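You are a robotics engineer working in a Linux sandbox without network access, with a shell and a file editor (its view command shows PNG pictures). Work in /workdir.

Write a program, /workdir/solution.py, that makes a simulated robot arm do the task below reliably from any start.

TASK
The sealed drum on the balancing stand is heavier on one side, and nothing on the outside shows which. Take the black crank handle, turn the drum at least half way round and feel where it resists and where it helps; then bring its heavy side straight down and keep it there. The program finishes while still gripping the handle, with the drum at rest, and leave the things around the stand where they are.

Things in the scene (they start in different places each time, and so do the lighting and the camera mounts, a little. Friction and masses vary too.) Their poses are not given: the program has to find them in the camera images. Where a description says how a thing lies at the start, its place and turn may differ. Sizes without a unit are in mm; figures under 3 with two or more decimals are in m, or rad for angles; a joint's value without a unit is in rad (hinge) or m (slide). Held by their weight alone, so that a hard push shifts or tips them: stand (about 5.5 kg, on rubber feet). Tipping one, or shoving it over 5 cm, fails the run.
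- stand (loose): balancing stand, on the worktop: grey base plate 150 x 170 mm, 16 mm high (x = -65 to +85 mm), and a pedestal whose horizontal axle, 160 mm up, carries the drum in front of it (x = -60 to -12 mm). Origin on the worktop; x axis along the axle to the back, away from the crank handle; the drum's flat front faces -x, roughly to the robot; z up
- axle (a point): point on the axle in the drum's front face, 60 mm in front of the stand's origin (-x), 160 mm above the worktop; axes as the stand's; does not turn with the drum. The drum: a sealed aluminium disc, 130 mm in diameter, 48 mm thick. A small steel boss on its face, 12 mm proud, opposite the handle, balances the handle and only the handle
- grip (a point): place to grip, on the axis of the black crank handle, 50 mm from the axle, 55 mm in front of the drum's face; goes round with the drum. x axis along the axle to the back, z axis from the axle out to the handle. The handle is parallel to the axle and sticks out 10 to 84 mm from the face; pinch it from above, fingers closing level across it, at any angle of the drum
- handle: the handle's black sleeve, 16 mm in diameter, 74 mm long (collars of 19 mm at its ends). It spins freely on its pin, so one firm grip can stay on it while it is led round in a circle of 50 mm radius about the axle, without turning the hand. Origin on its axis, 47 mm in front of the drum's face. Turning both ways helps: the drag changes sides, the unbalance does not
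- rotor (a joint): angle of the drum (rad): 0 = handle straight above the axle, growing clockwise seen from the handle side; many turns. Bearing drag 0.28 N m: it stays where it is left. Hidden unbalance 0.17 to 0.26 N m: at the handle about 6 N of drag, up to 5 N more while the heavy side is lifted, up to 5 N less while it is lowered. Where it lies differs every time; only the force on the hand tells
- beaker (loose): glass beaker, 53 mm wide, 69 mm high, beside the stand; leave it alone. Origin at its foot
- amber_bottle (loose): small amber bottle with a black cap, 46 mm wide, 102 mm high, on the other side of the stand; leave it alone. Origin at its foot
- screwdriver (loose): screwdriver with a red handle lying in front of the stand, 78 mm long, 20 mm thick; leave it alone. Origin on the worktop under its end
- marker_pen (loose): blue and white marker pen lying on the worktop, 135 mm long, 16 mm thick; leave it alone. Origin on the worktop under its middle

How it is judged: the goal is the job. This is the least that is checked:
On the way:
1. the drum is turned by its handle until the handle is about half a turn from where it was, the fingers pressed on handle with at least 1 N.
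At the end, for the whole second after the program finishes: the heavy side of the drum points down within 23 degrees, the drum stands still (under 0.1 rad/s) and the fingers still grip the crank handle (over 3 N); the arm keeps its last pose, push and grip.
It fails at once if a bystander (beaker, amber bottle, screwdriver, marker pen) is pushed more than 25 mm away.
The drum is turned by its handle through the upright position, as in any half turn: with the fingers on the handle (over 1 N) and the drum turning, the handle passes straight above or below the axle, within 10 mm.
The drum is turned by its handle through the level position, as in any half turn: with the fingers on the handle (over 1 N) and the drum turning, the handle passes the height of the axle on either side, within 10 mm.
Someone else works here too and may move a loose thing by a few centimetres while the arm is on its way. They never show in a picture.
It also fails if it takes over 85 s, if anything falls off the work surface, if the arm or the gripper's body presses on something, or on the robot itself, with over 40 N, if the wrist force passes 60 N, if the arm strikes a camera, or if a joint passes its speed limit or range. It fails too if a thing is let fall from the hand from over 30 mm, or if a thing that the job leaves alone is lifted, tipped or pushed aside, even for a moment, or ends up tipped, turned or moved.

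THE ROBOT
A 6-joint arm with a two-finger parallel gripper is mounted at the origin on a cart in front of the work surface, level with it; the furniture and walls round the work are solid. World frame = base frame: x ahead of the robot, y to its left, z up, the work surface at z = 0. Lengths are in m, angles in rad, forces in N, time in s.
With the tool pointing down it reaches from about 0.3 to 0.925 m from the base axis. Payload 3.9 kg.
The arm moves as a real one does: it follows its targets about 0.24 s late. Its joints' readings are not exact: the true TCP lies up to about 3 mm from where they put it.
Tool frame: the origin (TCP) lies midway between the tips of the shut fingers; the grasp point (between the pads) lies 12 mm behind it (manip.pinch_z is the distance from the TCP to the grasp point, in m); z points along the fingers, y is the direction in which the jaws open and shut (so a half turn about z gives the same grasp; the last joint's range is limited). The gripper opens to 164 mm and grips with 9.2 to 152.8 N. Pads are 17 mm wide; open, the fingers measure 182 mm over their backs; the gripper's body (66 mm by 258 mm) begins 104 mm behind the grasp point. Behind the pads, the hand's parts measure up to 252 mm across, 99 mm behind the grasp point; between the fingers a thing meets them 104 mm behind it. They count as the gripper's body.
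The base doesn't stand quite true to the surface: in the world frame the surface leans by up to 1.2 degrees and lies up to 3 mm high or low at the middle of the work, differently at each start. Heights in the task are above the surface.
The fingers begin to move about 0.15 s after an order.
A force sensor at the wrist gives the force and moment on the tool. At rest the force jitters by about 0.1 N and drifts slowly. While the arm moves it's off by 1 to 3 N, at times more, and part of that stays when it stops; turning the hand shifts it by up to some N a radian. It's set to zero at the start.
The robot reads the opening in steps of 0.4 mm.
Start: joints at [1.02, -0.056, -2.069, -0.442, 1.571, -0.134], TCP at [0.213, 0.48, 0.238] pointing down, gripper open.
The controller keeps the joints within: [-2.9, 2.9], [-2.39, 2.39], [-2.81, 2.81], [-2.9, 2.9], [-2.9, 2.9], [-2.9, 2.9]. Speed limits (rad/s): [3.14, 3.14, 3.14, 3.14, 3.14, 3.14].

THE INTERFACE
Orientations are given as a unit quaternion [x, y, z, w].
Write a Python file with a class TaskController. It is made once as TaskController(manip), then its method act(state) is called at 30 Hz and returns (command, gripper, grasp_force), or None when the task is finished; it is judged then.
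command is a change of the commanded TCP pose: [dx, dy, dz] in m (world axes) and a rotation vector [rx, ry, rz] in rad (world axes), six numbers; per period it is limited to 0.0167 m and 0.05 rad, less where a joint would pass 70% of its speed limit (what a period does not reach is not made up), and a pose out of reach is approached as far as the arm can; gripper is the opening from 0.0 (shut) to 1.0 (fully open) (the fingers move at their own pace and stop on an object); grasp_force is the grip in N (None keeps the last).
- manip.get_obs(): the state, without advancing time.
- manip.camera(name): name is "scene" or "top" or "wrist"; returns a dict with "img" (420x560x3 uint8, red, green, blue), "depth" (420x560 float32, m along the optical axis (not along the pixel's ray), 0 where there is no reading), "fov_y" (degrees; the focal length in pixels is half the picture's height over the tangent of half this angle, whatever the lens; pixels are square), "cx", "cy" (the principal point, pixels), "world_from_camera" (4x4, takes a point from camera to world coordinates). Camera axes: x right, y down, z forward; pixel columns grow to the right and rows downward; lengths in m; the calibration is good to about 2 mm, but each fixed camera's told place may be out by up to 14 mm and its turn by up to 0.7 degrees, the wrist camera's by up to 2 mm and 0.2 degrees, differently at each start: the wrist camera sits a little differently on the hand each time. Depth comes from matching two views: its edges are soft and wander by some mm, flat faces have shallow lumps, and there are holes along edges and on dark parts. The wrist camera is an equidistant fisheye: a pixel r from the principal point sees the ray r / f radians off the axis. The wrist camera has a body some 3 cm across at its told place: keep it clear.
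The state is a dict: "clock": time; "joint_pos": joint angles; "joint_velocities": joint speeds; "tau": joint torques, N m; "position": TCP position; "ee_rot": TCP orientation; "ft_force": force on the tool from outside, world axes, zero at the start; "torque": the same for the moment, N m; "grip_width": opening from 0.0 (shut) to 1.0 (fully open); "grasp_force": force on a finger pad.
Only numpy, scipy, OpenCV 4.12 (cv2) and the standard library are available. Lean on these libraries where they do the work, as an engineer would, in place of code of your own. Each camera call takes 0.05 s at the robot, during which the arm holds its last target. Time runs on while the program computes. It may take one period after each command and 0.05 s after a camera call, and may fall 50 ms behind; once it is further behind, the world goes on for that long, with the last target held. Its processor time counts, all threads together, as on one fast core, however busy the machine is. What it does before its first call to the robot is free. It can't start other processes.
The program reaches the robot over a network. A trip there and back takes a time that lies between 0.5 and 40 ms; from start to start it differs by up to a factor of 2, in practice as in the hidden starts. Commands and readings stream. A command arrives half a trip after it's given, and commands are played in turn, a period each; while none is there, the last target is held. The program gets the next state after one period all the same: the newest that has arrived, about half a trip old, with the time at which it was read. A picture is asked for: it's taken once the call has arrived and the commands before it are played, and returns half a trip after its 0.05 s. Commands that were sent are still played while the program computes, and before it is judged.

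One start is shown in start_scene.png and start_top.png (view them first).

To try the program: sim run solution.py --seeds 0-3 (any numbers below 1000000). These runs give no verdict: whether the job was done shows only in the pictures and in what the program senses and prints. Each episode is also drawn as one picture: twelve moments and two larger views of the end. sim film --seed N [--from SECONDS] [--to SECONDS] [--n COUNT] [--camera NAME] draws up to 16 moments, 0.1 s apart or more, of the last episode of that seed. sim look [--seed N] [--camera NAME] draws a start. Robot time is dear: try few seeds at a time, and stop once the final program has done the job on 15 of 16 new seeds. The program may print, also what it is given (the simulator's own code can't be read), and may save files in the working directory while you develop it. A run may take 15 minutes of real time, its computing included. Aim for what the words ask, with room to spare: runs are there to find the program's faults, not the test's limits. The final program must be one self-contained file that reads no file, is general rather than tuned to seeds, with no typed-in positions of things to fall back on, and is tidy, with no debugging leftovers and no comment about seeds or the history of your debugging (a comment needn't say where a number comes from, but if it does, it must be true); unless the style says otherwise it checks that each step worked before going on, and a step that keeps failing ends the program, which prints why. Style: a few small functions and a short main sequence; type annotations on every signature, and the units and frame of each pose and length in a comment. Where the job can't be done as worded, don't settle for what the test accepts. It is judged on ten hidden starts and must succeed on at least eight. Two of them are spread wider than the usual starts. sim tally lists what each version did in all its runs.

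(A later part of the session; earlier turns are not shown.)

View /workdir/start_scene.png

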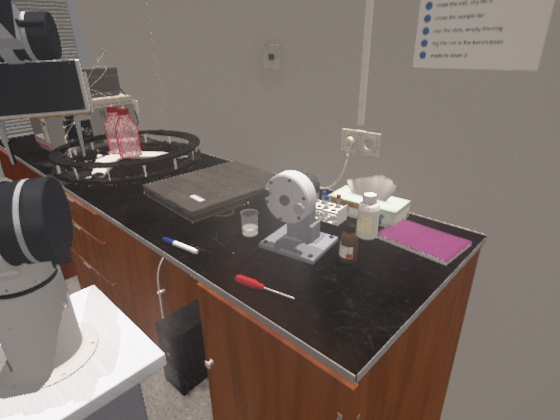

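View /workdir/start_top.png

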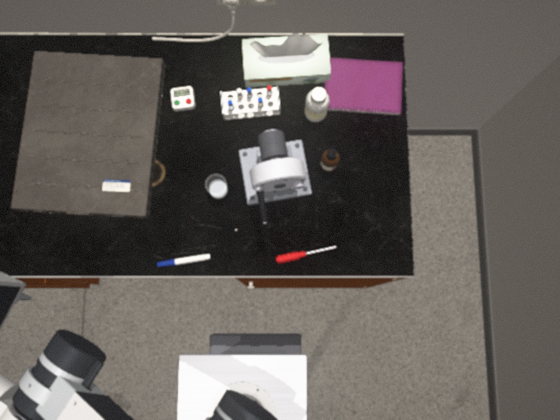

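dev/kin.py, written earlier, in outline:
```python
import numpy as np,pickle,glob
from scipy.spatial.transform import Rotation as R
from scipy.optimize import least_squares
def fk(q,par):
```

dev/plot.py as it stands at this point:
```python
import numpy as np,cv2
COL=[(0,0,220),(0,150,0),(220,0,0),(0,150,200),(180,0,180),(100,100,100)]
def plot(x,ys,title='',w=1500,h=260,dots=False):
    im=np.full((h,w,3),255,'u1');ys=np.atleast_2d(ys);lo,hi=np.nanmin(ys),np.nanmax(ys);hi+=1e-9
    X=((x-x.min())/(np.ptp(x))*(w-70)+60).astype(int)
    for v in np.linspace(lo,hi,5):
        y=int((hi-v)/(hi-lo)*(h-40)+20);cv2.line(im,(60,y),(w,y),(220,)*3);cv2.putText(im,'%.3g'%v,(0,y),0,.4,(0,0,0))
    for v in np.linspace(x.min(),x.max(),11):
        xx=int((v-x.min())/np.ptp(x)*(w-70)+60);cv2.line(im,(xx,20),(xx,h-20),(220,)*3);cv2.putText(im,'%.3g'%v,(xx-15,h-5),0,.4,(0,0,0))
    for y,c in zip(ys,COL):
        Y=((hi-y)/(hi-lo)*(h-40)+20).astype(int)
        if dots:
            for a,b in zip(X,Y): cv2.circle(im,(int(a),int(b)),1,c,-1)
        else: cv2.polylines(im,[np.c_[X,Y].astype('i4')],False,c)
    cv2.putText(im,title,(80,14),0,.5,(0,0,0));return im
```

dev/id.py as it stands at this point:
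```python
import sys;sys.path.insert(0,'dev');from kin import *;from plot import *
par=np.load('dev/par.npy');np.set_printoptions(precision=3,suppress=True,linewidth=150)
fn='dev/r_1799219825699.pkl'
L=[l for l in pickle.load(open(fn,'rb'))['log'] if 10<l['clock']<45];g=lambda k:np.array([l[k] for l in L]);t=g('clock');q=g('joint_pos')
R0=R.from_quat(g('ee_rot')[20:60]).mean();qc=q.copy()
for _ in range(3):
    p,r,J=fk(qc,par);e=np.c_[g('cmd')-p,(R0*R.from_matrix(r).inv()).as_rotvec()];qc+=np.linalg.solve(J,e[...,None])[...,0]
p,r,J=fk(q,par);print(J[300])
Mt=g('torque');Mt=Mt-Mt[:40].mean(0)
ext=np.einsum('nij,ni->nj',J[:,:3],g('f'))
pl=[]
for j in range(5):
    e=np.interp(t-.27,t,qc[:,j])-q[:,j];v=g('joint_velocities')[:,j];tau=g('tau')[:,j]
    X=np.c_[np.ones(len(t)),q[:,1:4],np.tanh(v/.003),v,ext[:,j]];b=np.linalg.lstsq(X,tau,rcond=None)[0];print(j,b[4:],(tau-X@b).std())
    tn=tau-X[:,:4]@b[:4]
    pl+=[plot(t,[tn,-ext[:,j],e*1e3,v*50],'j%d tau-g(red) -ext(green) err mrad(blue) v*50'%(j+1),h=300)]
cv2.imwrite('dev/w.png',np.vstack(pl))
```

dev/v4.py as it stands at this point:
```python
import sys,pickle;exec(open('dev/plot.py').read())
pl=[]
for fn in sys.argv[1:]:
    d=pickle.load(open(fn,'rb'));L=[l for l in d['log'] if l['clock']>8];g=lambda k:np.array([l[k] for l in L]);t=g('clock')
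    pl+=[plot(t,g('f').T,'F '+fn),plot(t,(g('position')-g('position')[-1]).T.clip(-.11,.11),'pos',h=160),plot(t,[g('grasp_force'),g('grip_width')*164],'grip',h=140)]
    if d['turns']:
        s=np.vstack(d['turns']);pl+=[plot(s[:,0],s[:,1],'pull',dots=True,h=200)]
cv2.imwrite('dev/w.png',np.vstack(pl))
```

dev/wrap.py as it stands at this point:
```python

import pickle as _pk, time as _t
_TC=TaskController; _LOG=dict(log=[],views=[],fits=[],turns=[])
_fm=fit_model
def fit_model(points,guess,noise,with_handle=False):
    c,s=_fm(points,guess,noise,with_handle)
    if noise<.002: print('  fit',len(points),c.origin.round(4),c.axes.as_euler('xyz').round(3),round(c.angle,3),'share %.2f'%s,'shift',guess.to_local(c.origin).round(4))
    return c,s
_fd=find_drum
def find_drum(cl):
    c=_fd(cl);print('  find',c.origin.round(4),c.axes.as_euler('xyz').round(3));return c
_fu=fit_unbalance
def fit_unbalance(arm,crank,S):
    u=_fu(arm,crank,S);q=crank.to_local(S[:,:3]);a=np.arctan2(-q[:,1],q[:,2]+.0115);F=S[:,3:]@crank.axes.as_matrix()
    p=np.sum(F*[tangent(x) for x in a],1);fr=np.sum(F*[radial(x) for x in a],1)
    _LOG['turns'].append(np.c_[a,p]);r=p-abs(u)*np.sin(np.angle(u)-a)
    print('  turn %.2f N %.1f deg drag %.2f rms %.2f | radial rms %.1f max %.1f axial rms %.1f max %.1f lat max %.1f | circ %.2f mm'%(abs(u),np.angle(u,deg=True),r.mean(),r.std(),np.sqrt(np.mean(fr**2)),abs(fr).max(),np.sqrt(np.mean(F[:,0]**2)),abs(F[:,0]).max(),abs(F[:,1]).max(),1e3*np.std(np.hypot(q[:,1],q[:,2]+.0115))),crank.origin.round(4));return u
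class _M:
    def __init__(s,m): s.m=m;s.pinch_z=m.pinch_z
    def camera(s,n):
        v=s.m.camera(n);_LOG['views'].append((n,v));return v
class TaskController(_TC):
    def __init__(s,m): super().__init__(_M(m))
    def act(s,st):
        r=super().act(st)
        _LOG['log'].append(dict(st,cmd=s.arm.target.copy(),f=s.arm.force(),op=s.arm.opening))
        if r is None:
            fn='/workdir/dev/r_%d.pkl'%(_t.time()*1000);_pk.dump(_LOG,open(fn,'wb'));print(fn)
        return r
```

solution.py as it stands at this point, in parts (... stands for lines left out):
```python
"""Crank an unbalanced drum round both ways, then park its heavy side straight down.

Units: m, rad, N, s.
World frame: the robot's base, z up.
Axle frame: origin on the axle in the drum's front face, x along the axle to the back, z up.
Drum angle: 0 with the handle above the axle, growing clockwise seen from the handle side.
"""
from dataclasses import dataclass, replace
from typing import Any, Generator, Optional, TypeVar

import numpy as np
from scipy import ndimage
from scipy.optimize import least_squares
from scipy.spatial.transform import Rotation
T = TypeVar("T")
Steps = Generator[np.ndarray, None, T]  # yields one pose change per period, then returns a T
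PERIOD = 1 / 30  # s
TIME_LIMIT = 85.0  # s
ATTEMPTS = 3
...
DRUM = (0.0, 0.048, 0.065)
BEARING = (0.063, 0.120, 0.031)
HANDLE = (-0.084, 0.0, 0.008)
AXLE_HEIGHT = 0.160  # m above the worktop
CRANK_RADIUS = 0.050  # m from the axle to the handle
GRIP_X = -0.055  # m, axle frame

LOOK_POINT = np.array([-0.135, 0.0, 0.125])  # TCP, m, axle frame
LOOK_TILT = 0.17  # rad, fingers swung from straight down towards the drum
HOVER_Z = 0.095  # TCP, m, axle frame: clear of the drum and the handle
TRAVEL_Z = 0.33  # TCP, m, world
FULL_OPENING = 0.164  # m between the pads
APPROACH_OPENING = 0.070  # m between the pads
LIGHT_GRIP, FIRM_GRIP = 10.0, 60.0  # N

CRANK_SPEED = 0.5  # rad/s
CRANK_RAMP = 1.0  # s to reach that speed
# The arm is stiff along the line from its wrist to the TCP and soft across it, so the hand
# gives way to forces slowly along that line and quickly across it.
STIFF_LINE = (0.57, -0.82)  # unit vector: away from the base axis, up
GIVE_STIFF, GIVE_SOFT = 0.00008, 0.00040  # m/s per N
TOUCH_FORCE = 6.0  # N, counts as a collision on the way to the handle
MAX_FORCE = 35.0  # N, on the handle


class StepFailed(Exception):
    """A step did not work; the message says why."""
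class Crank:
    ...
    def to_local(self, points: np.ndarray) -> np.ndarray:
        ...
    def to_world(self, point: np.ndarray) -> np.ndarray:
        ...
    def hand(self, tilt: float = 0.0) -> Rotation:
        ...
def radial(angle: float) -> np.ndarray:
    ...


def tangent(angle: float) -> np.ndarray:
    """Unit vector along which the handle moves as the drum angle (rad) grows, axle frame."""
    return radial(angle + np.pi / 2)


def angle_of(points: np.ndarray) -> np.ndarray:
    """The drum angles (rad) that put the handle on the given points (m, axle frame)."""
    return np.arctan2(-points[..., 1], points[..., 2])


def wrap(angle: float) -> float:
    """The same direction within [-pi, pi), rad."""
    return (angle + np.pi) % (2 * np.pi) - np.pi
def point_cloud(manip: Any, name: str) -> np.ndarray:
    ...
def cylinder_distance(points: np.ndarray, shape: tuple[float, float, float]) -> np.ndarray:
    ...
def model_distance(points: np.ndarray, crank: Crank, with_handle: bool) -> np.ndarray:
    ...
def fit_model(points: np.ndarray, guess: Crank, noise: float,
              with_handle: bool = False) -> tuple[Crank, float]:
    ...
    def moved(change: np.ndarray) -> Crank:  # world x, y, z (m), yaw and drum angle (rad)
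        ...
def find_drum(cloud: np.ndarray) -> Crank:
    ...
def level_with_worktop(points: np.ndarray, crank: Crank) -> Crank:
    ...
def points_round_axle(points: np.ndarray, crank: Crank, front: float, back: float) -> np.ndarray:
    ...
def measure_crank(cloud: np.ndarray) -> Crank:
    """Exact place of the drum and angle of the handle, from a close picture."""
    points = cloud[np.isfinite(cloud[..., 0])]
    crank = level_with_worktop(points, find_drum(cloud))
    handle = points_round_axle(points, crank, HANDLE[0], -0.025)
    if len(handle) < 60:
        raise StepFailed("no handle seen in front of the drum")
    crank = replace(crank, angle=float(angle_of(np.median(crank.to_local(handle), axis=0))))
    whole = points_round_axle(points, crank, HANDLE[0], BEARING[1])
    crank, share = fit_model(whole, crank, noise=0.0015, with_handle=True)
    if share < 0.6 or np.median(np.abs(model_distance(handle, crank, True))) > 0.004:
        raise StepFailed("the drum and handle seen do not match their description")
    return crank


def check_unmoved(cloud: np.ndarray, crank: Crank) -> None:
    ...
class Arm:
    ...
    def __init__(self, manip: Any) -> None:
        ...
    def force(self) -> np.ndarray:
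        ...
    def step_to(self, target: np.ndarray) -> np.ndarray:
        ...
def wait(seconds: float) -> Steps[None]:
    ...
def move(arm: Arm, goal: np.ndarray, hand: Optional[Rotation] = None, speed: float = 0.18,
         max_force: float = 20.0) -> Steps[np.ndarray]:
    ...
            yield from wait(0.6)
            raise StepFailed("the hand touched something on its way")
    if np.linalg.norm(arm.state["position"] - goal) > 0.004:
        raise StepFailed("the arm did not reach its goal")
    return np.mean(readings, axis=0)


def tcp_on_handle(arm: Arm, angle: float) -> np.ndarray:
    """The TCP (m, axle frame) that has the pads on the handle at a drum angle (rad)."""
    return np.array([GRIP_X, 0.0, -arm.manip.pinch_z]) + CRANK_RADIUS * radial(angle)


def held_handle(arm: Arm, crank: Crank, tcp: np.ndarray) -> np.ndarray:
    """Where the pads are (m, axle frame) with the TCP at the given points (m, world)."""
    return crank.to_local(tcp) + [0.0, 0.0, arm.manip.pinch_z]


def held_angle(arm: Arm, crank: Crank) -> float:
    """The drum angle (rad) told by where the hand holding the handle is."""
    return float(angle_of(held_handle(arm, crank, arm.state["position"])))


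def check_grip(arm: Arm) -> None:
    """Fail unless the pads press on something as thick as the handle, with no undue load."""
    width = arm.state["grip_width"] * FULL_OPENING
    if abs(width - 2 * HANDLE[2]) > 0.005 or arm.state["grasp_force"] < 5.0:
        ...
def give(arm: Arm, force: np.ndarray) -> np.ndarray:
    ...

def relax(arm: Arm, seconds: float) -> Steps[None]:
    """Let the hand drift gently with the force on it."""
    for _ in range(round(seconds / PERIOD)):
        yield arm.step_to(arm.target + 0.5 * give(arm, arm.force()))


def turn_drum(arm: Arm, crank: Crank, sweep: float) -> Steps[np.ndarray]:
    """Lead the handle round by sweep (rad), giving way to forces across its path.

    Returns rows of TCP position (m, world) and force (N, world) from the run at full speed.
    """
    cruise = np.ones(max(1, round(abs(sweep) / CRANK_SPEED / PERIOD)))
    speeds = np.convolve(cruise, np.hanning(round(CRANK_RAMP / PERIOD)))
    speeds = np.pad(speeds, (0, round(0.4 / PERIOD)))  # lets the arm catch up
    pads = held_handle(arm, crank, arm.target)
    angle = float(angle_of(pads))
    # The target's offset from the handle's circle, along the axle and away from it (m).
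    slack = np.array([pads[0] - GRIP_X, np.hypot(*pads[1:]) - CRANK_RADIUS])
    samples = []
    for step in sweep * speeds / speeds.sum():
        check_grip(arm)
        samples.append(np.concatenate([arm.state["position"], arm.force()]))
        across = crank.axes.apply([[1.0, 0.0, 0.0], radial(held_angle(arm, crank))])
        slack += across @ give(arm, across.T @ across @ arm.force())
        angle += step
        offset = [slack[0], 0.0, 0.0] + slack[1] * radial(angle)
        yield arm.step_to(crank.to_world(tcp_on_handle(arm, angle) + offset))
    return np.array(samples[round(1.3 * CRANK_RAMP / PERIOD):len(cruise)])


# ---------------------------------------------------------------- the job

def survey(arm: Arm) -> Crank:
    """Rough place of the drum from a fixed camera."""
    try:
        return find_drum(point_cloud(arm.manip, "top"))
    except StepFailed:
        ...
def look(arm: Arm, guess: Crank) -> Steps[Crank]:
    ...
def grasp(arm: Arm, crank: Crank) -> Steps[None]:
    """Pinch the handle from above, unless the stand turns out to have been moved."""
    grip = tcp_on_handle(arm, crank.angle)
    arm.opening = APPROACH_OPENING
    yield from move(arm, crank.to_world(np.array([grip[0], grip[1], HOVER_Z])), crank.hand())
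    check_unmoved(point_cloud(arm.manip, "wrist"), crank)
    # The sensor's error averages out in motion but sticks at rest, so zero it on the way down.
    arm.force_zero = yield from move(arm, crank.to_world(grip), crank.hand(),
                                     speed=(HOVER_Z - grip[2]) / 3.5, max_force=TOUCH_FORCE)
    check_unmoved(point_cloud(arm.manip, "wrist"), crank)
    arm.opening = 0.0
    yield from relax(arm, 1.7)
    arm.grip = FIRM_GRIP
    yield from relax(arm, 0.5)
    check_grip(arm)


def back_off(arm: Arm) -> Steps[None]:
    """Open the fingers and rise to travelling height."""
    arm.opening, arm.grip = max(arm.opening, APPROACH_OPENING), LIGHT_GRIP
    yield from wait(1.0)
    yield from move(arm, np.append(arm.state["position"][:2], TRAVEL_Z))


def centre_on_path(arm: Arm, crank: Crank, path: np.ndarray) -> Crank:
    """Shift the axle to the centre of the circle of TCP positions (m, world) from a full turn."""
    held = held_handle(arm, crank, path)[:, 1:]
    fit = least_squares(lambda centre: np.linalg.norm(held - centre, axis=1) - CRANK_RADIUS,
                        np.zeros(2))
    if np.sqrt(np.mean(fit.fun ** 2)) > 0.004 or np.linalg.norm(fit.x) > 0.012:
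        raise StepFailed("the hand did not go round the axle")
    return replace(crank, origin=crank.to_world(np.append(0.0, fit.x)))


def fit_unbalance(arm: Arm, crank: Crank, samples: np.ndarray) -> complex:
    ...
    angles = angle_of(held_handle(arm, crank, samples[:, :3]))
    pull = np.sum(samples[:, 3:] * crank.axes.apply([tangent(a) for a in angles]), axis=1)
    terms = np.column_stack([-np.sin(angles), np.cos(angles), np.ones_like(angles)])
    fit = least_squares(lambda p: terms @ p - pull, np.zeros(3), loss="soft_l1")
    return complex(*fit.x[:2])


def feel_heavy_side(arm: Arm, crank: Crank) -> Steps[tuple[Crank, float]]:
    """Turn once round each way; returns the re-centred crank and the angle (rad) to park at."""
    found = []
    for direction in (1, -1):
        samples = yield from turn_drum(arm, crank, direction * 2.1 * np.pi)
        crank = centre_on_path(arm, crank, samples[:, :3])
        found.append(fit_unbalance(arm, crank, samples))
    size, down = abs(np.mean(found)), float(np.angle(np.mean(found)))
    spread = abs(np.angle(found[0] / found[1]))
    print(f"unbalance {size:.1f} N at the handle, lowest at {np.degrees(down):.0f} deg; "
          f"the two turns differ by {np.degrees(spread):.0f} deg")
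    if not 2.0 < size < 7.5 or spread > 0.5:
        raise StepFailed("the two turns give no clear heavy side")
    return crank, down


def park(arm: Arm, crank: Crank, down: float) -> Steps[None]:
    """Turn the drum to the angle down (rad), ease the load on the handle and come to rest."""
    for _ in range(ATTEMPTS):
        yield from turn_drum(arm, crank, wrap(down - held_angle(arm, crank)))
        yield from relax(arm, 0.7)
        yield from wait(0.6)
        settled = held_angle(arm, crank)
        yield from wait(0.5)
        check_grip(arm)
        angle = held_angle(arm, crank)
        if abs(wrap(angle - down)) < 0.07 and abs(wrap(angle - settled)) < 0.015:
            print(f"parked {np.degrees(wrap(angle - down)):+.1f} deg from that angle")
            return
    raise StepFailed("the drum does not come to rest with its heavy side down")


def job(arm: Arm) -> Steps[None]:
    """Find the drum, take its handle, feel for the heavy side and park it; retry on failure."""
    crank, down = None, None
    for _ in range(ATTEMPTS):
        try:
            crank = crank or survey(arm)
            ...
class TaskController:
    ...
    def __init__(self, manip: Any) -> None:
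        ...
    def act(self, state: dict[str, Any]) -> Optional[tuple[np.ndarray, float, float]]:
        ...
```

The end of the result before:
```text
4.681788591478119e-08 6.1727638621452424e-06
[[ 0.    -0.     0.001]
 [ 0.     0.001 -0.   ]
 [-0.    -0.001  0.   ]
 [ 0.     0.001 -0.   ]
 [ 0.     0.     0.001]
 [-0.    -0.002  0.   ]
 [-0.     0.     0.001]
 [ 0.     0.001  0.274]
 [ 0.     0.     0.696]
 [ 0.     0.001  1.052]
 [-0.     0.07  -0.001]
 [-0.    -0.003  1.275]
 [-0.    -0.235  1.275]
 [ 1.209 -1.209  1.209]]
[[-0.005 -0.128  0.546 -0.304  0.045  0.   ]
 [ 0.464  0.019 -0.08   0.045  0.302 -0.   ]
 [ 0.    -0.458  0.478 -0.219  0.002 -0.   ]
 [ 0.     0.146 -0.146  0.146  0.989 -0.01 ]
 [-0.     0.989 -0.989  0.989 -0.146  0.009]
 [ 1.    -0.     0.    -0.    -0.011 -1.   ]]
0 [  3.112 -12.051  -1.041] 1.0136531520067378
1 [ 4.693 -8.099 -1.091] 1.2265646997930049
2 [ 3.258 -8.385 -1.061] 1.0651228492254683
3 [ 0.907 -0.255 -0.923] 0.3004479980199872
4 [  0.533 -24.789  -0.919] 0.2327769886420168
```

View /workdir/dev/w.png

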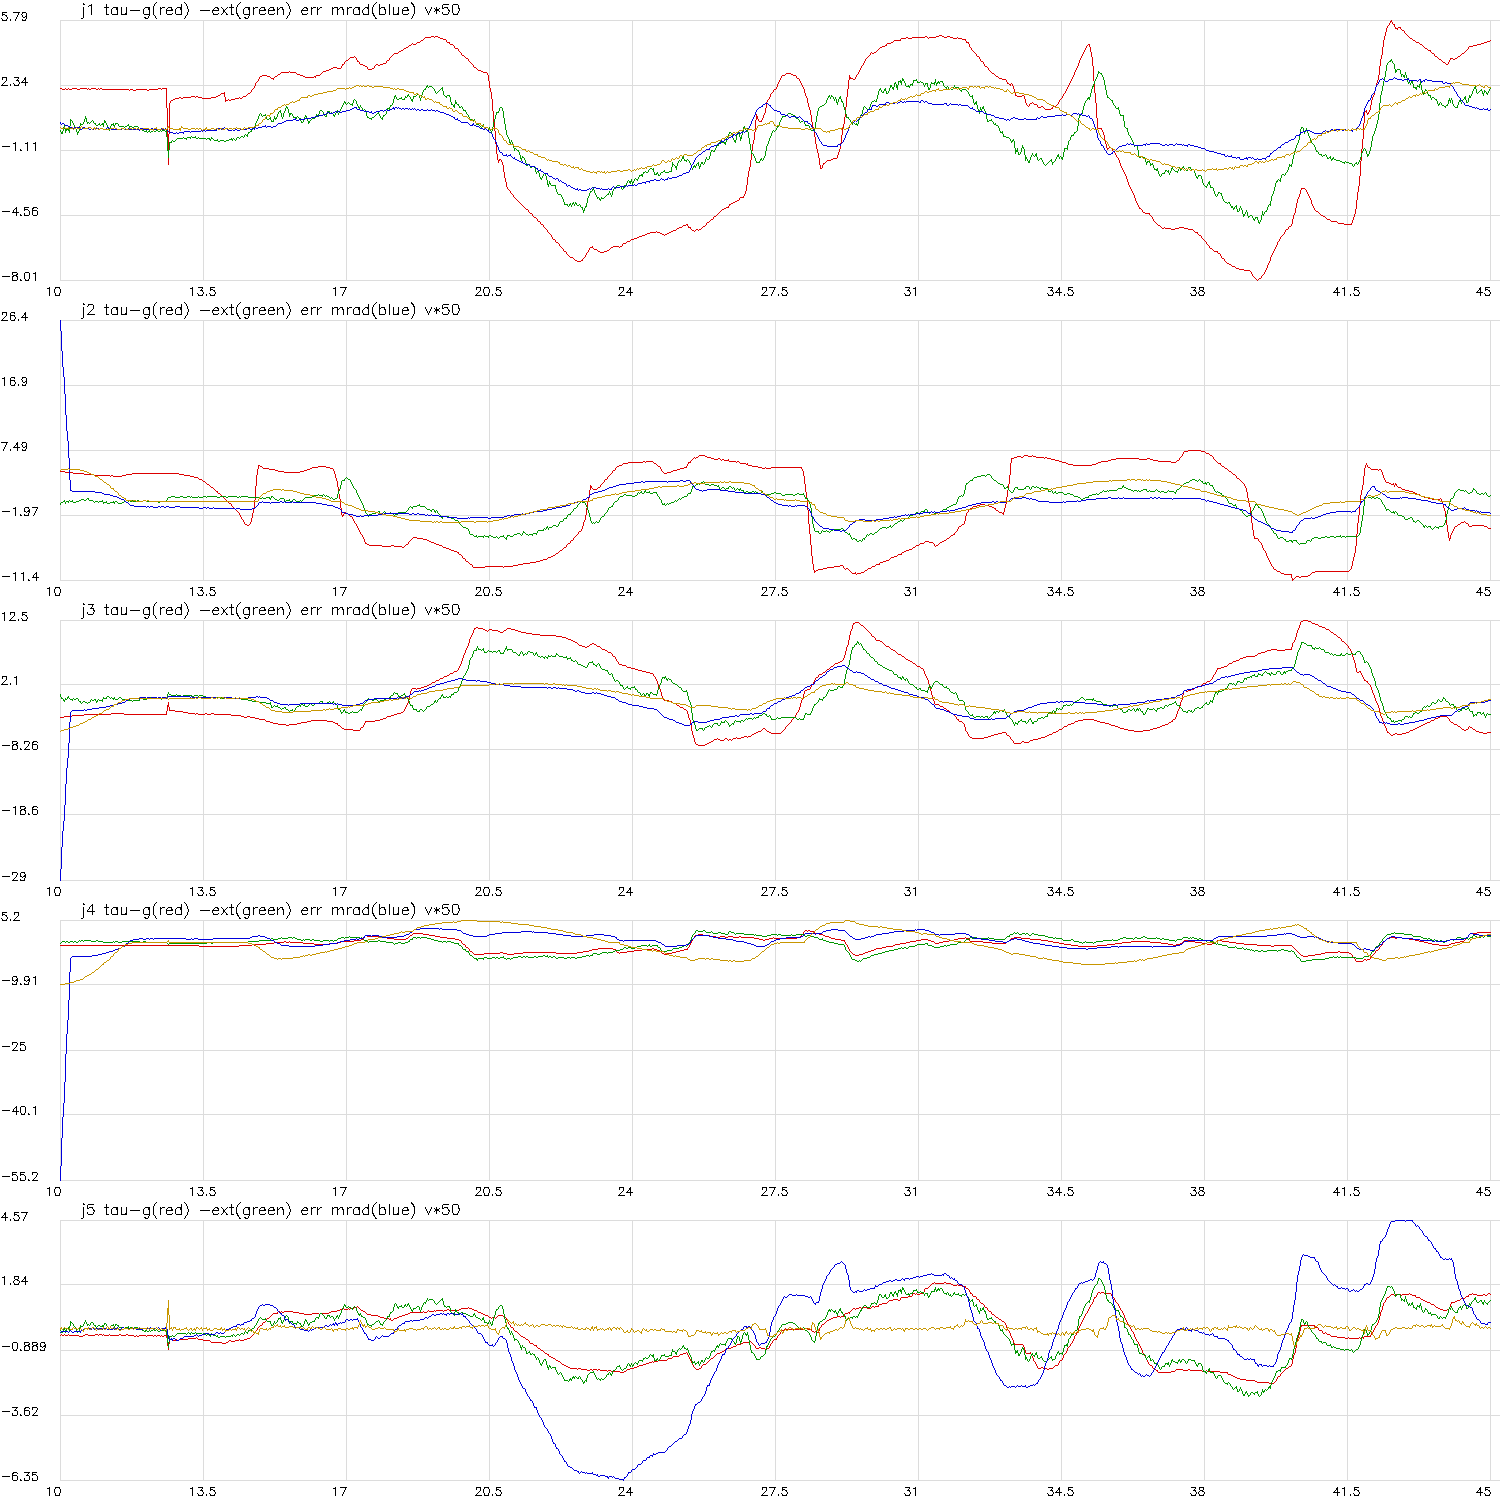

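```bash
cd /workdir; cat > dev/id2.py <<'E'
import sys;sys.path.insert(0,'dev');from kin import *;from plot import *
from scipy.signal import lfilter
par=np.load('dev/par.npy');np.set_printoptions(precision=3,suppress=True,linewidth=150)
for fn in ('dev/r_1799219825699.pkl','dev/r_1799219824560.pkl'):
  L=[l for l in pickle.load(open(fn,'rb'))['log'] if 12.2<l['clock']<80];g=lambda k:np.array([l[k] for l in L]);t=g('clock');q=g('joint_pos')
  R0=R.from_quat(g('ee_rot')[:3]).mean();qc=q.copy()
  for _ in range(3):
    p,r,J=fk(qc,par);e=np.c_[g('cmd')-p,(R0*R.from_matrix(r).inv()).as_rotvec()];qc+=np.linalg.solve(J,e[...,None])[...,0]
  pl=[]
  for j in range(5):
    tau=g('tau')[:,j];G=np.c_[np.ones(len(t)),q[:,1:4]-q[:,1:4].mean(0)] if 0<j<4 else np.ones((len(t),1))
    def model(x):
        kp,ki,im,lag,off,ff,v0=x
        c=np.interp(t-lag,t,qc[:,j]);e=(c-q[:,j])*1e3+off;I=0;Is=np.empty(len(t))
        for i,ee in enumerate(e): I=min(max(I+ki*ee/30,-im),im);Is[i]=I
        m=kp*e+Is+ff*np.tanh(np.gradient(c,t)/v0*1e3)
        gg=G@np.linalg.lstsq(G,tau-m,rcond=None)[0];return m,tau-gg,e
    best=min((least_squares(lambda x:np.subtract(*model(x)[:2]),[1 if j<3 else .3,ki,3 if j<3 else .7,.25,0,ff,3],x_scale=[1,5,1,.02,.1,1,1],max_nfev=40) for ki in(.5,5,20) for ff in (0,2)),key=lambda s:s.cost)
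    print(j,best.x,best.fun.std());m,tn,e=model(best.x)
    pl+=[plot(t[:1100],np.array([tn,m,e])[:,:1100],'j%d'%(j+1),h=280)]
cv2.imwrite('dev/w.png',np.vstack(pl))
E
python3 dev/id2.py
```

View /workdir/dev/w.png

```text
0 [0.499 3.941 2.524 0.239 0.381 0.935 3.611] 1.1094341942352122
1 [ 1.643  0.687 59.532  0.276  0.612  3.299  6.646] 1.857939726328647
2 [-0.529  1.982  5.002  0.187 -1.643  4.669 21.555] 1.6115450599253514
3 [ 1.338  0.627 -2.603  0.291 -0.139  0.043  8.607] 0.9306439873961528
4 [0.017 0.886 0.723 1.142 0.07  0.691 0.073] 0.46717392134355407
0 [ 0.456  2.671  2.862  0.226 -0.623  0.834  4.764] 1.209808956543775
1 [ 0.154  1.8    3.714 -0.258  0.935 -1.242  0.04 ] 1.8490894896057877
2 [-0.056  1.79   2.809  0.189 -0.475  2.356 11.964] 1.3262109130683657
3 [ 0.456  0.689  0.413  0.309 -0.441  1.051 17.737] 0.46646659336193214
4 [ 0.097  0.944  0.779  1.184  0.253 -0.918 -0.229] 0.44555406467477576
```

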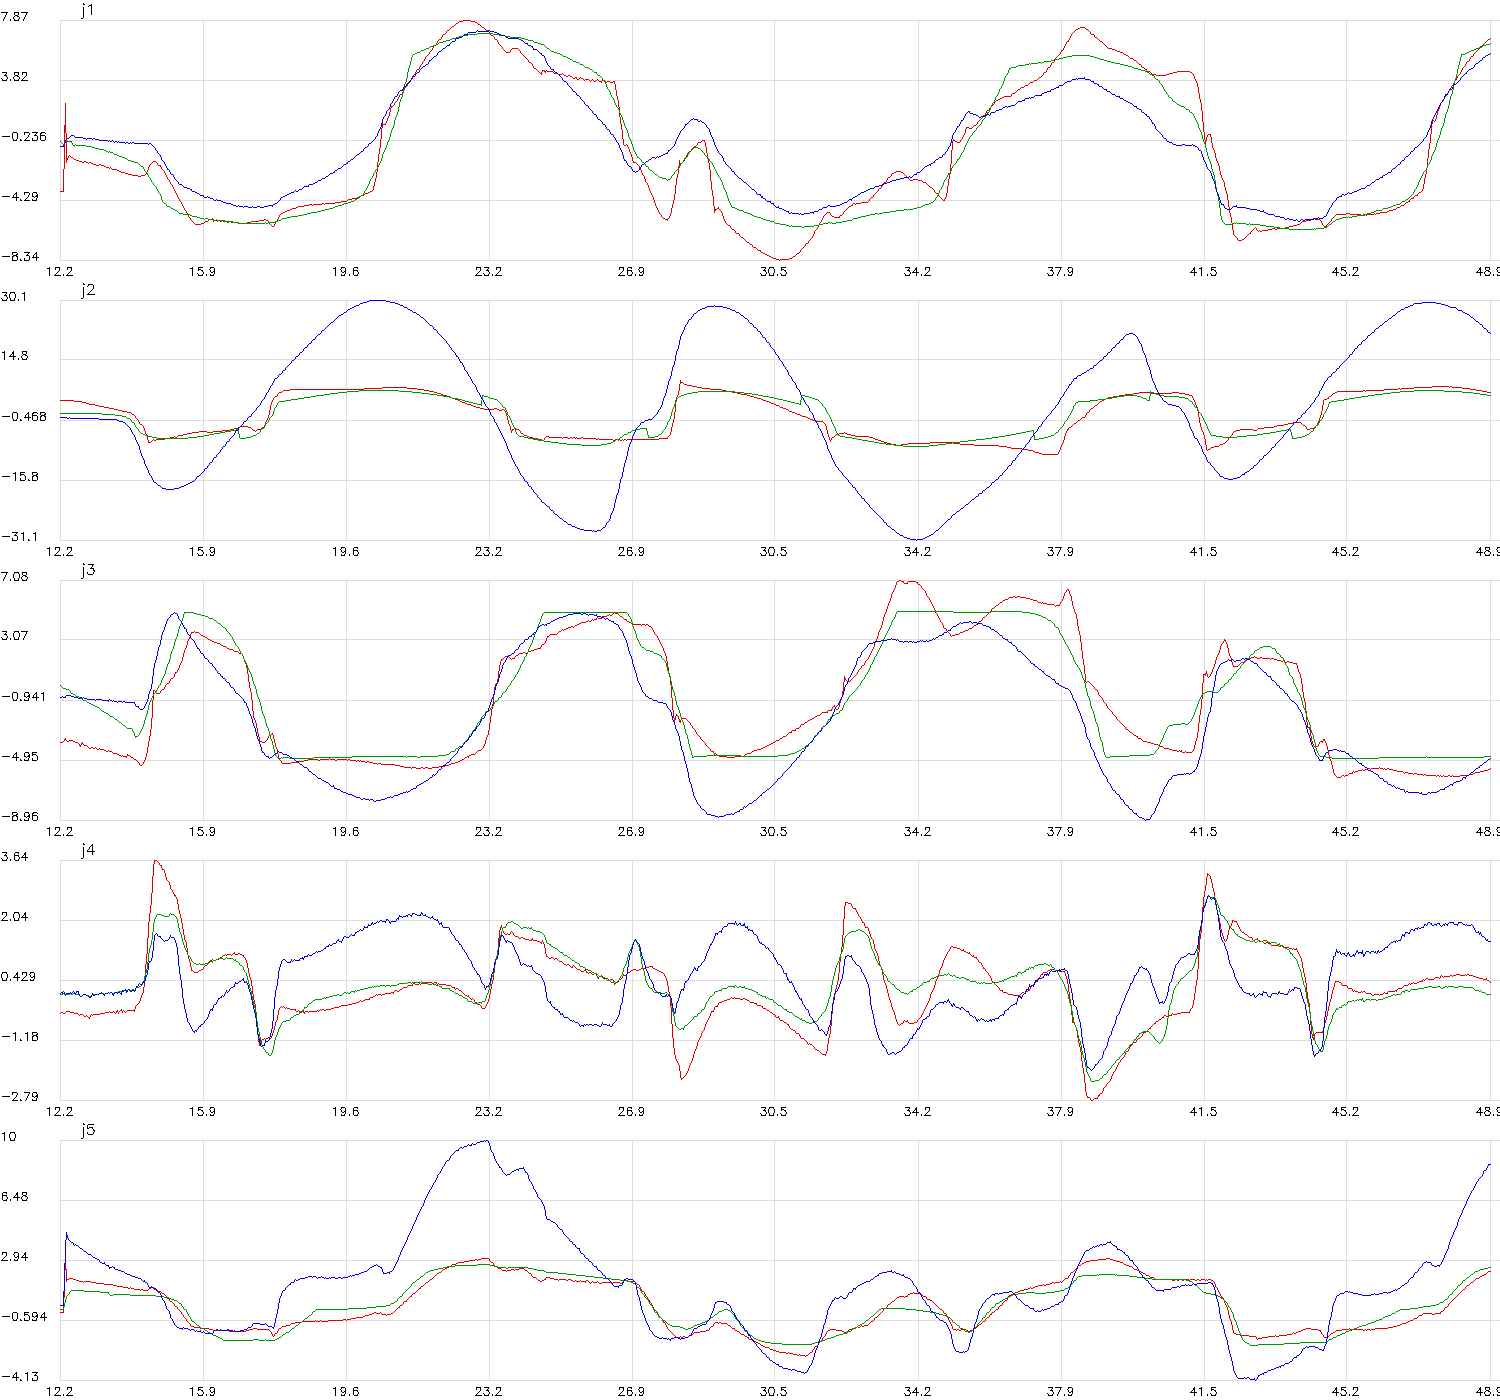

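```bash
cd /workdir; cat > dev/exp.py <<'E'

FIRM_GRIP=100.
def turn2(arm,crank,sweep,gs,gf,D,k,fast=.6,slow=.3):
    global GIVE_STIFF,GIVE_SOFT
    GIVE_STIFF,GIVE_SOFT=gs/1e3,gf/1e3
    a=held_angle(arm,crank);goal=a+sweep;sg=np.sign(sweep);w=0;S=[];c0=crank;t0=arm.state['clock'];pf=0;hist=[0]*8
    while True:
        pads=held_handle(arm,crank,arm.state['position']);a+=wrap(angle_of(pads)-a)
        rho=np.hypot(*pads[1:])-.05
        crank=replace(crank,origin=crank.to_world(PERIOD*rho*radial(a)*[0,8,1]))
        F=crank.axes.inv().apply(arm.force());p=F@tangent(a);pf+=.2*(p-pf)
        if np.linalg.norm(F)>34: print('abort');return crank
        ahead=a+sum(hist[-8:])*PERIOD
        left=sg*(goal-ahead)
        if left<.005 or arm.state['clock']>82: break
        want=min(np.interp(abs(pf),[4,9],[fast,slow]),np.sqrt(2*.5*left))
        w=min(want,w+.5*PERIOD);hist.append(sg*w)
        S.append(np.r_[F[0],F@radial(a),p,F[1],F[2],np.linalg.norm(F),a,c0.to_local(crank.origin)[1:]*1e3,arm.state['clock']])
        fs=D*np.cos(a)**3-k*pf*np.cos(a)*np.sin(a)
        N=crank.axes.apply([[1.,0,0],radial(a)]);Pn=N.T@N
        yield arm.step_to(arm.target+crank.axes.apply(tangent(ahead+sg*w*PERIOD/2))*.05*sg*w*PERIOD+Pn@give(arm,Pn@arm.force()-fs*N[1]))
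    yield from relax(arm,.6)
    S=np.array(S);_LOG['turns'].append(S);print(gs,gf,D,k,'dir',sg,'T %.1f'%(arm.state['clock']-t0),'rms',np.sqrt((S[:,:2]**2).mean(0)).round(1),'max ax,rad,t,lat,z,all',abs(S[:,:6]).max(0).round(1),'lift %.1f'%S[:,4].min(),'c',S[-1,7:9].round(1),np.ptp(S[:,7]).round(1))
    return crank
def job(arm):
    crank=find_drum(point_cloud(arm.manip,'top'))
    yield from back_off(arm)
    crank=yield from look(arm,crank)
    yield from grasp(arm,crank)
    for sg,gs,gf,D,k in ((1,.1,.4,6,.8),(-1,.1,.4,6,.8),(1,.1,.4,0,0),(-1,.1,.4,0,0)):
        crank=yield from turn2(arm,crank,sg*6.28,gs,gf,D,k)
    check_unmoved(point_cloud(arm.manip,'wrist'),crank) if 0 else None
E
cat > dev/v10.py <<'E'
import sys,pickle;exec(open('dev/plot.py').read())
pl=[]
for fn in sys.argv[1:]:
    S=np.vstack(pickle.load(open(fn,'rb'))['turns']);t=S[:,9]
    pl+=[plot(t,S[:,:3].T,'axial radial pull'),plot(t,S[:,3:5].T,'Fy Fz'),plot(t,[S[:,7],S[:,8],np.cos(S[:,6])],'cy cz cos',h=160)]
cv2.imwrite('dev/w.png',np.vstack(pl))
E
cat solution.py dev/exp.py dev/wrap.py > dev/run.py; sim run dev/run.py --seeds 4-5; python3 dev/v10.py $(ls -t dev/r_*|head -2)
```

View /workdir/dev/w.png

```text
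seed 4: ran (81.83 s)
  peaks (forces smoothed over 0.04 s; joint_speed as a share of its limit): {'wrist_N': 17.27, 'joint_speed': 0.22}
  printed:
      find [ 0.5675 -0.0857  0.1496] [0.    0.    0.056]
      find [ 0.5785 -0.091   0.1605] [0.    0.    0.112]
      fit 10101 [ 0.5785 -0.0911  0.1612] [-0.006  0.017  0.116] 0.684 share 0.91 shift [-0.     -0.0001  0.0007]
      fit 11227 [ 0.5776 -0.0914  0.1607] [-0.006  0.017  0.115] 0.684 share 0.93 shift [-0.0009 -0.0002 -0.0005]
      fit 17947 [ 0.5796 -0.0906  0.1603] [-0.006  0.017  0.108] 0.684 share 0.95 shift [ 0.0012  0.0004 -0.0009]
    0.1 0.4 6 0.8 dir 1.0 T 16.5 rms [2.4 5.1] max ax,rad,t,lat,z,all [ 6.3 14.9 10.9  9.9 15.6 17.5] lift -3.2 c [-0.5 -0.3] 3.0
    0.1 0.4 6 0.8 dir -1.0 T 16.3 rms [2.3 3.9] max ax,rad,t,lat,z,all [ 9.6 15.3 11.  10.4 13.7 16.2] lift -4.7 c [-0.5 -0.4] 1.4
    0.1 0.4 0 0 dir 1.0 T 16.6 rms [2.8 3.5] max ax,rad,t,lat,z,all [10.6 12.  11.3  9.5 13.1 16. ] lift -6.4 c [0.4 0.6] 1.5
    0.1 0.4 0 0 dir -1.0 T 16.5 rms [3.2 3.2] max ax,rad,t,lat,z,all [14.4 11.  11.1 13.1 11.  15.7] lift -11.0 c [-0.1 -0.3] 1.4
    /workdir/dev/r_1799220369184.pkl
seed 5: ran (79.67 s)
  peaks (forces smoothed over 0.04 s; joint_speed as a share of its limit): {'wrist_N': 20.28, 'joint_speed': 0.23}
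  printed:
      find [ 0.4967 -0.0852  0.1434] [ 0.     0.    -0.003]
      find [ 0.4985 -0.081   0.1572] [0.    0.    0.026]
      fit 10079 [ 0.4983 -0.081   0.1573] [0.013 0.003 0.026] -2.826 share 0.90 shift [-0.0002 -0.      0.0001]
      fit 11236 [ 0.4983 -0.081   0.1571] [0.013 0.003 0.029] -2.826 share 0.94 shift [-0.      0.     -0.0002]
      fit 37458 [ 0.4976 -0.0804  0.1571] [0.013 0.003 0.027] -2.826 share 0.95 shift [-0.0007  0.0007 -0.0002]
    0.1 0.4 6 0.8 dir 1.0 T 15.9 rms [2.2 4.8] max ax,rad,t,lat,z,all [ 7.2 14.8 10.3  9.2 15.  17.3] lift -4.1 c [-0.9 -0.5] 1.8
    0.1 0.4 6 0.8 dir -1.0 T 16.1 rms [2.1 5.1] max ax,rad,t,lat,z,all [ 7.9 18.7 10.6  9.6 17.1 20.3] lift -4.2 c [2.2 0.7] 2.3
    0.1 0.4 0 0 dir 1.0 T 15.9 rms [2.6 2.8] max ax,rad,t,lat,z,all [12.8  8.7 10.4  9.6 10.2 15.7] lift -7.4 c [-2.2 -0.5] 2.7
    0.1 0.4 0 0 dir -1.0 T 16.1 rms [2.2 3.7] max ax,rad,t,lat,z,all [ 7.3 15.2 10.4 12.1 15.8 17.4] lift -6.7 c [2.2 0.6] 2.2
    /workdir/dev/r_1799220363940.pkl
seed 4 drawn, picture: /workdir/pics/film_18_4.png
seed 5 drawn, picture: /workdir/pics/film_18_5.png
2 run
```

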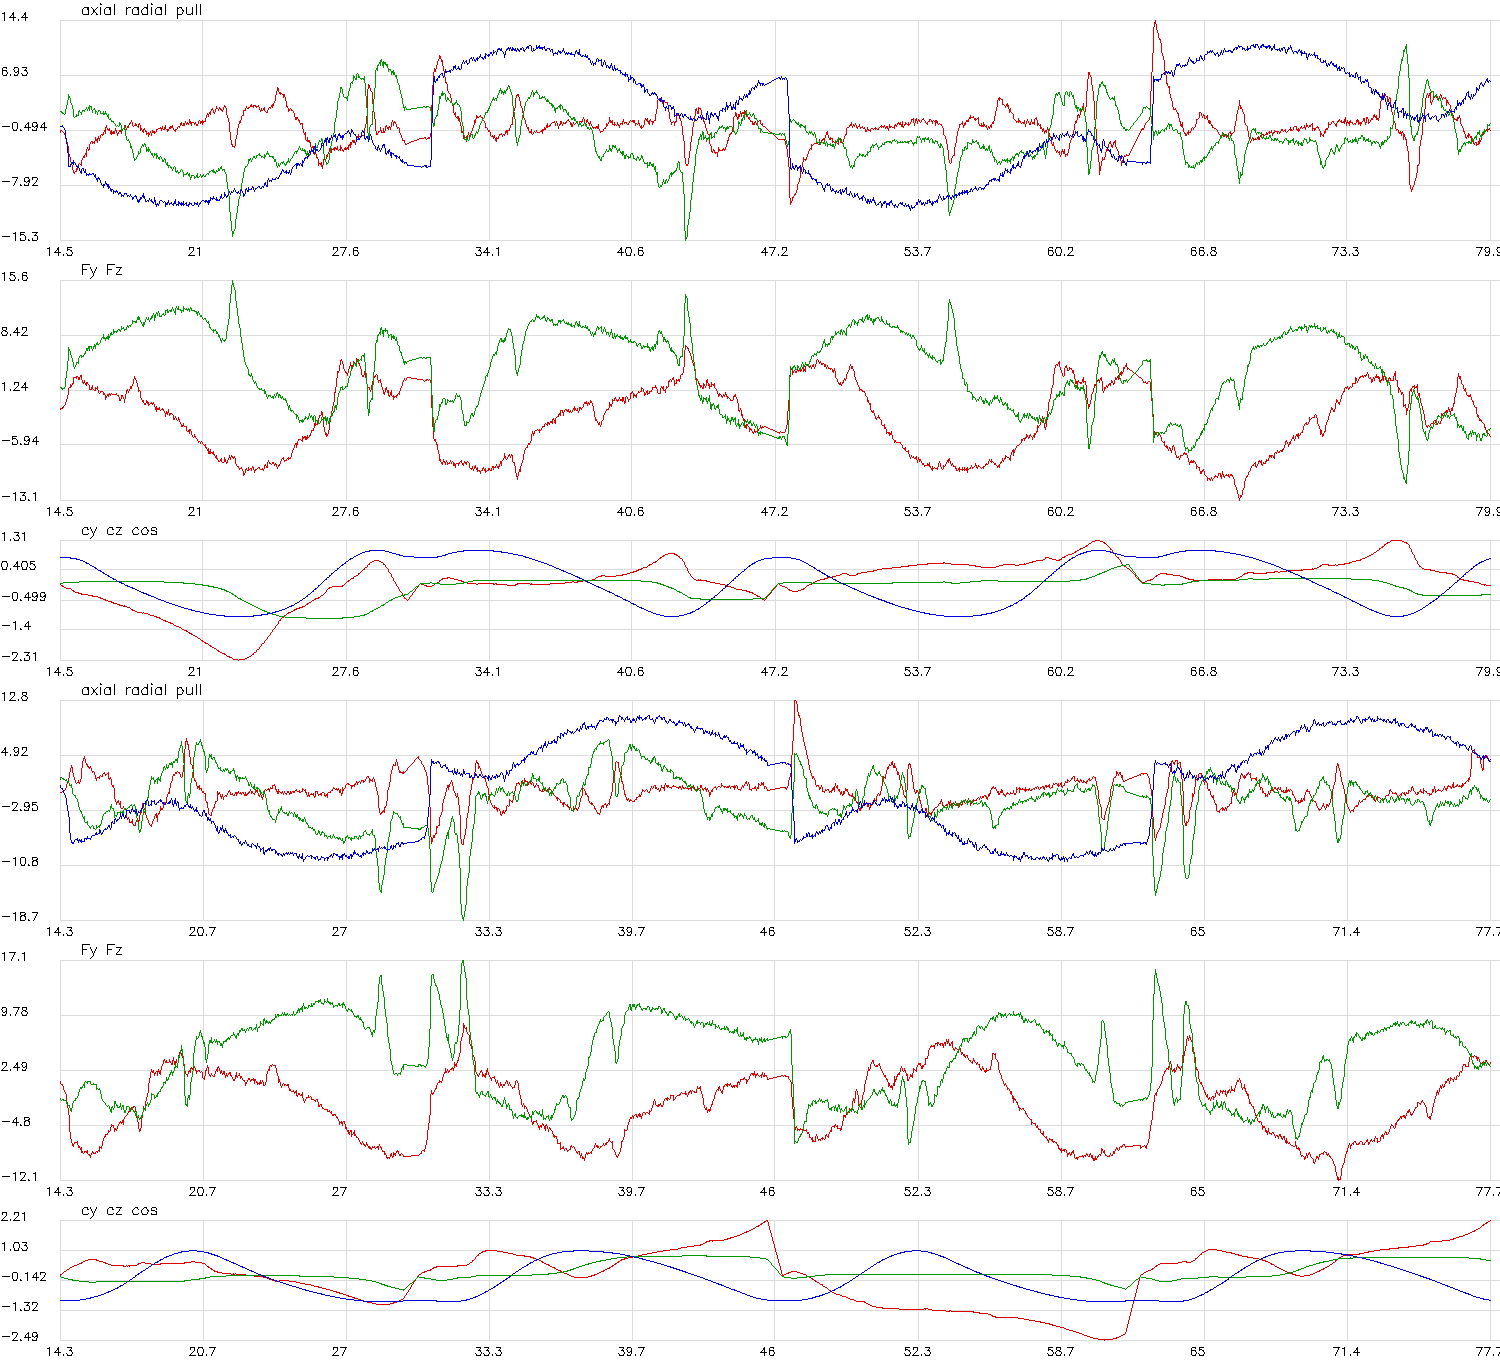

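```bash
cd /workdir; python3 - <<'E'
s=open('solution.py').read()
def rep(a,b):
    global s
    assert s.count(a)==1,a
    s=s.replace(a,b)
def between(a,b,new):
    global s
    i=s.index(a);j=s.index(b,i);s=s[:i]+new+s[j:]
rep('''from dataclasses''','''from collections import deque
from dataclasses''')
rep("10.0, 60.0","10.0, 100.0")
rep('''CRANK_SPEED = 0.5  # rad/s
CRANK_RAMP = 1.0  # s to reach that speed
''','''ARM_LAG = 0.27  # s from a command to the reading that shows it
CRANK_PULLS, CRANK_SPEEDS = (4.0, 9.0), (0.6, 0.3)  # N and rad/s: slower where the drum resists
CRANK_ACCELERATION = 0.5  # rad/s^2
LEAN = 6.0  # N down on the handle above and below the axle
AXLE_TRACKING = np.array([0.0, 6.0, 1.0])  # 1/s, axle frame: the stand can slide but not rise
''')
rep("0.00008, 0.00040","0.0001, 0.0004")
rep('''def held_handle(arm: Arm, crank: Crank, tcp: np.ndarray) -> np.ndarray:
    """Where the pads are (m, axle frame) with the TCP at the given points (m, world)."""
    return crank.to_local(tcp) + [0.0, 0.0, arm.manip.pinch_z]


def held_angle(arm: Arm, crank: Crank) -> float:
    """The drum angle (rad) told by where the hand holding the handle is."""
    return float(angle_of(held_handle(arm, crank, arm.state["position"])))
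''','''def follow_handle(arm: Arm, crank: Crank) -> Crank:
    """Update the drum angle from the hand on the handle; keep the axle a crank's length away."""
    pads = crank.to_local(arm.state["position"]) + [0.0, 0.0, arm.manip.pinch_z]
    angle = crank.angle + wrap(angle_of(pads) - crank.angle)
    miss = (np.hypot(pads[1], pads[2]) - CRANK_RADIUS) * radial(angle)
    return Crank(crank.to_world(PERIOD * AXLE_TRACKING * miss), crank.axes, angle)
''')
rep('''def angle_of(points: np.ndarray) -> np.ndarray:
    """The drum angles (rad) that put the handle on the given points (m, axle frame)."""
    return np.arctan2(-points[..., 1], points[..., 2])''','''def angle_of(point: np.ndarray) -> float:
    """The drum angle (rad) that turns the handle towards a point (m, axle frame)."""
    return float(np.arctan2(-point[1], point[2]))''')
rep("float(angle_of(np.median(crank.to_local(handle), axis=0)))","angle_of(np.median(crank.to_local(handle), axis=0))")
between('def tcp_on_handle','def follow_handle','')
rep("    grip = tcp_on_handle(arm, crank.angle)\n","    # TCP with the pads on the handle, m, axle frame.\n    grip = np.array([GRIP_X, 0.0, -arm.manip.pinch_z]) + CRANK_RADIUS * radial(crank.angle)\n")
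between('def turn_drum','# ---------------------------------------------------------------- the job','''def give_across(arm: Arm, crank: Crank, pull: float) -> np.ndarray:
    """One period's shift (m, world) that steers the force across the handle's path.

    A sideways push swivels the stand on its feet. So the force along the crank arm is chosen to
    offset the sideways part of the pull (N) where it can, and elsewhere to weigh the feet down.
    """
    cos, sin = np.cos(crank.angle), np.sin(crank.angle)
    wanted = np.array([0.0, LEAN * cos ** 3 - 0.8 * pull * cos * sin])  # N, axial and radial
    across = crank.axes.apply([[1.0, 0.0, 0.0], radial(crank.angle)])
    return across.T @ across @ give(arm, across.T @ (across @ arm.force() - wanted))


def turn_drum(arm: Arm, crank: Crank, sweep: float) -> Steps[tuple[Crank, np.ndarray]]:
    """Lead the handle round by sweep (rad), always along the tangent at the place it has reached.

    Returns the crank afterwards and rows of (drum angle in rad, pull in N) from while the drum
    turned; the pull is the force on the hand along the tangent.
    """
    start, direction = crank, np.sign(sweep)
    under_way = deque([0.0], maxlen=round(ARM_LAG / PERIOD))  # rad sent but not yet seen
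    speed, pull, samples = 0.0, 0.0, []
    while (left := direction * (start.angle + sweep - crank.angle - sum(under_way))) > 0.005:
        check_grip(arm)
        if np.linalg.norm(crank.origin - start.origin) > 0.012:
            raise StepFailed("the stand slides instead of the drum turning")
        reading = arm.force() @ crank.axes.apply(tangent(crank.angle))
        if abs(crank.angle - start.angle) > 0.15:
            samples.append((crank.angle, reading))
        pull += 0.2 * (reading - pull)
        speed = min(np.interp(abs(pull), CRANK_PULLS, CRANK_SPEEDS),
                    speed + CRANK_ACCELERATION * PERIOD, np.sqrt(2 * CRANK_ACCELERATION * left))
        step = direction * speed * PERIOD
        heading = crank.axes.apply(tangent(crank.angle + sum(under_way) + step / 2))
        under_way.append(step)
        yield arm.step_to(arm.target + CRANK_RADIUS * step * heading + give_across(arm, crank, pull))
        crank = follow_handle(arm, crank)
    yield from relax(arm, 0.7)
    return follow_handle(arm, crank), np.array(samples)


''')
between('def centre_on_path','def feel_heavy','''def fit_unbalance(samples: np.ndarray) -> complex:
    """Fit pull = size * sin(down - angle) + drag to a turn's rows of (angle in rad, pull in N).

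    Returns size * exp(i * down): size in N, down the drum angle with the heavy side lowest.
    """
    angle, pull = samples.T
    terms = np.column_stack([-np.sin(angle), np.cos(angle), np.ones_like(angle)])
    fit = least_squares(lambda p: terms @ p - pull, np.zeros(3), loss="soft_l1")
    return complex(*fit.x[:2])


''')
rep('''        samples = yield from turn_drum(arm, crank, direction * 2.1 * np.pi)
        crank = centre_on_path(arm, crank, samples[:, :3])
        found.append(fit_unbalance(arm, crank, samples))
''','''        crank, samples = yield from turn_drum(arm, crank, direction * 2 * np.pi)
        found.append(fit_unbalance(samples))
''')
rep("returns the re-centred crank and","returns the crank afterwards and")
between('def park','def job','''def park(arm: Arm, crank: Crank, down: float) -> Steps[None]:
    """Turn the drum the short way to the angle down (rad) and come to rest, still gripping."""
    for _ in range(ATTEMPTS):
        crank, _ = yield from turn_drum(arm, crank, wrap(down - crank.angle))
        yield from wait(0.6)
        settled = follow_handle(arm, crank)
        yield from wait(0.5)
        crank = follow_handle(arm, crank)
        check_grip(arm)
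        error = wrap(crank.angle - down)
        if abs(error) < 0.07 and abs(crank.angle - settled.angle) < 0.015:
            print(f"parked {np.degrees(error):+.1f} deg from that angle")
            return
    raise StepFailed("the drum does not come to rest with its heavy side down")


''')
open('solution.py','w').write(s)
E
cat > dev/wrap.py <<'E'

import pickle as _pk, time as _t
_TC=TaskController; _LOG=dict(log=[],views=[],turns=[]);_C=[]
_mc=measure_crank
def measure_crank(cl):
    c=_mc(cl);_C.append(c);print('  look',c.origin.round(3),'yaw %.2f ang %.2f'%(c.axes.as_euler('xyz')[2],c.angle));return c
_sv=survey
def survey(a):
    c=_sv(a);print('  top ',c.origin.round(3));return c
_fu=fit_unbalance
def fit_unbalance(s):
    u=_fu(s);r=s[:,1]-abs(u)*np.sin(np.angle(u)-s[:,0])
    print('  turn %.2f N %.1f deg drag %.2f rms %.2f'%(abs(u),np.angle(u,deg=True),r.mean(),r.std()));return u
class _M:
    def __init__(s,m): s.m=m;s.pinch_z=m.pinch_z
    def camera(s,n):
        v=s.m.camera(n);_LOG['views'].append((n,v));return v
class TaskController(_TC):
    def __init__(s,m): super().__init__(_M(m))
    def act(s,st):
        r=super().act(st)
        _LOG['log'].append(dict(st,cmd=s.arm.target.copy(),f=s.arm.force(),op=s.arm.opening))
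        if r is None and _C:
            c=_C[-1];P=point_cloud(s.arm.manip,'wrist');P=points_round_axle(P[np.isfinite(P[...,0])],c,-.015,.12);n,sh=fit_model(P,c,.0015)
            F=c.axes.inv().apply([l['f'] for l in _LOG['log'] if l['grasp_force']>30] or [[0,0,0]])
            print('  END stand shift mm',(c.to_local(n.origin)*1e3).round(1),'yaw %.3f'%(c.axes.inv()*n.axes).as_rotvec()[2],'Fmax',abs(F).max(0).round(1),'lift %.1f'%F[:,2].min(),'Fend',F[-1].round(1),'grip %.0f'%st['grasp_force'],'j3min %.2f'%min(l['joint_pos'][2] for l in _LOG['log']))
        if r is None:
            fn='/workdir/dev/r_%d.pkl'%(_t.time()*1000);_pk.dump(_LOG,open(fn,'wb'));print('  '+fn)
        return r
E
cat solution.py dev/wrap.py > dev/run.py; sim run dev/run.py --seeds 3,6,7,8
```

```text
seed 3: ran (55.8 s, 0.08 s of it while the program computed)
  peaks (forces smoothed over 0.04 s; joint_speed as a share of its limit): {'wrist_N': 20.75, 'joint_speed': 0.21}
  printed:
      top  [ 0.514 -0.081  0.162]
      look [ 0.514 -0.076  0.16 ] yaw -0.21 ang -2.56
      turn 4.14 N 22.9 deg drag -5.80 rms 0.33
      turn 4.31 N 23.3 deg drag 5.78 rms 0.30
    unbalance 4.2 N at the handle, lowest at 23 deg; the two turns differ by 0 deg
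    parked +0.1 deg from that angle
      END stand shift mm [ 1.1  0.2 -0.9] yaw -0.007 Fmax [16.   9.2 18.1] lift -5.9 Fend [-1.4  2.7  7.9] grip 100 j3min -2.47
      /workdir/dev/r_1799220491574.pkl
seed 6: ran (55.8 s, 0.12 s of it while the program computed)
  peaks (forces smoothed over 0.04 s; joint_speed as a share of its limit): {'wrist_N': 19.58, 'joint_speed': 0.21}
  printed:
      top  [ 0.562 -0.223  0.171]
      look [ 0.563 -0.223  0.161] yaw 0.08 ang 3.06
      turn 4.64 N -51.0 deg drag -5.79 rms 0.33
      turn 4.47 N -52.6 deg drag 5.80 rms 0.30
    unbalance 4.6 N at the handle, lowest at -52 deg; the two turns differ by 2 deg
    parked +0.3 deg from that angle
      END stand shift mm [1.4 0.4 0.7] yaw 0.001 Fmax [ 9.  15.  15.9] lift -9.6 Fend [3.8 3.2 1.2] grip 100 j3min -2.22
      /workdir/dev/r_1799220489439.pkl
seed 7: ran (51.28 s, 0.1 s of it while the program computed)
  peaks (forces smoothed over 0.04 s; joint_speed as a share of its limit): {'wrist_N': 19.57, 'joint_speed': 0.19}
  printed:
      top  [ 0.567 -0.007  0.161]
      look [ 0.563 -0.005  0.162] yaw -0.37 ang -1.27
      turn 3.50 N -134.1 deg drag -5.82 rms 0.30
      turn 3.33 N -136.6 deg drag 5.81 rms 0.31
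    unbalance 3.4 N at the handle, lowest at -135 deg; the two turns differ by 3 deg
    parked +0.1 deg from that angle
      END stand shift mm [0.7 0.6 0.3] yaw 0.002 Fmax [11.1 10.4 18.4] lift -12.5 Fend [-0.6  0.6  7.3] grip 100 j3min -2.35
      /workdir/dev/r_1799220489846.pkl
seed 8: ran (53.77 s, 0.05 s of it while the program computed)
  peaks (forces smoothed over 0.04 s; joint_speed as a share of its limit): {'wrist_N': 20.98, 'joint_speed': 0.21}
  printed:
      top  [ 0.573 -0.039  0.166]
      look [ 0.57  -0.028  0.158] yaw 0.25 ang 2.34
      turn 4.08 N 40.2 deg drag -5.77 rms 0.30
      turn 4.22 N 41.4 deg drag 5.77 rms 0.30
    unbalance 4.1 N at the handle, lowest at 41 deg; the two turns differ by 1 deg
    parked +0.2 deg from that angle
      END stand shift mm [0.8 1.2 0. ] yaw -0.011 Fmax [13.6  9.6 16.6] lift -6.9 Fend [-2.2 -2.1 -2.9] grip 100 j3min -2.33
      /workdir/dev/r_1799220488484.pkl
seed 3 drawn, picture: /workdir/pics/film_22_3.png
seed 6 drawn, picture: /workdir/pics/film_22_6.png
seed 7 drawn, picture: /workdir/pics/film_22_7.png
seed 8 drawn, picture: /workdir/pics/film_22_8.png
4 run
```

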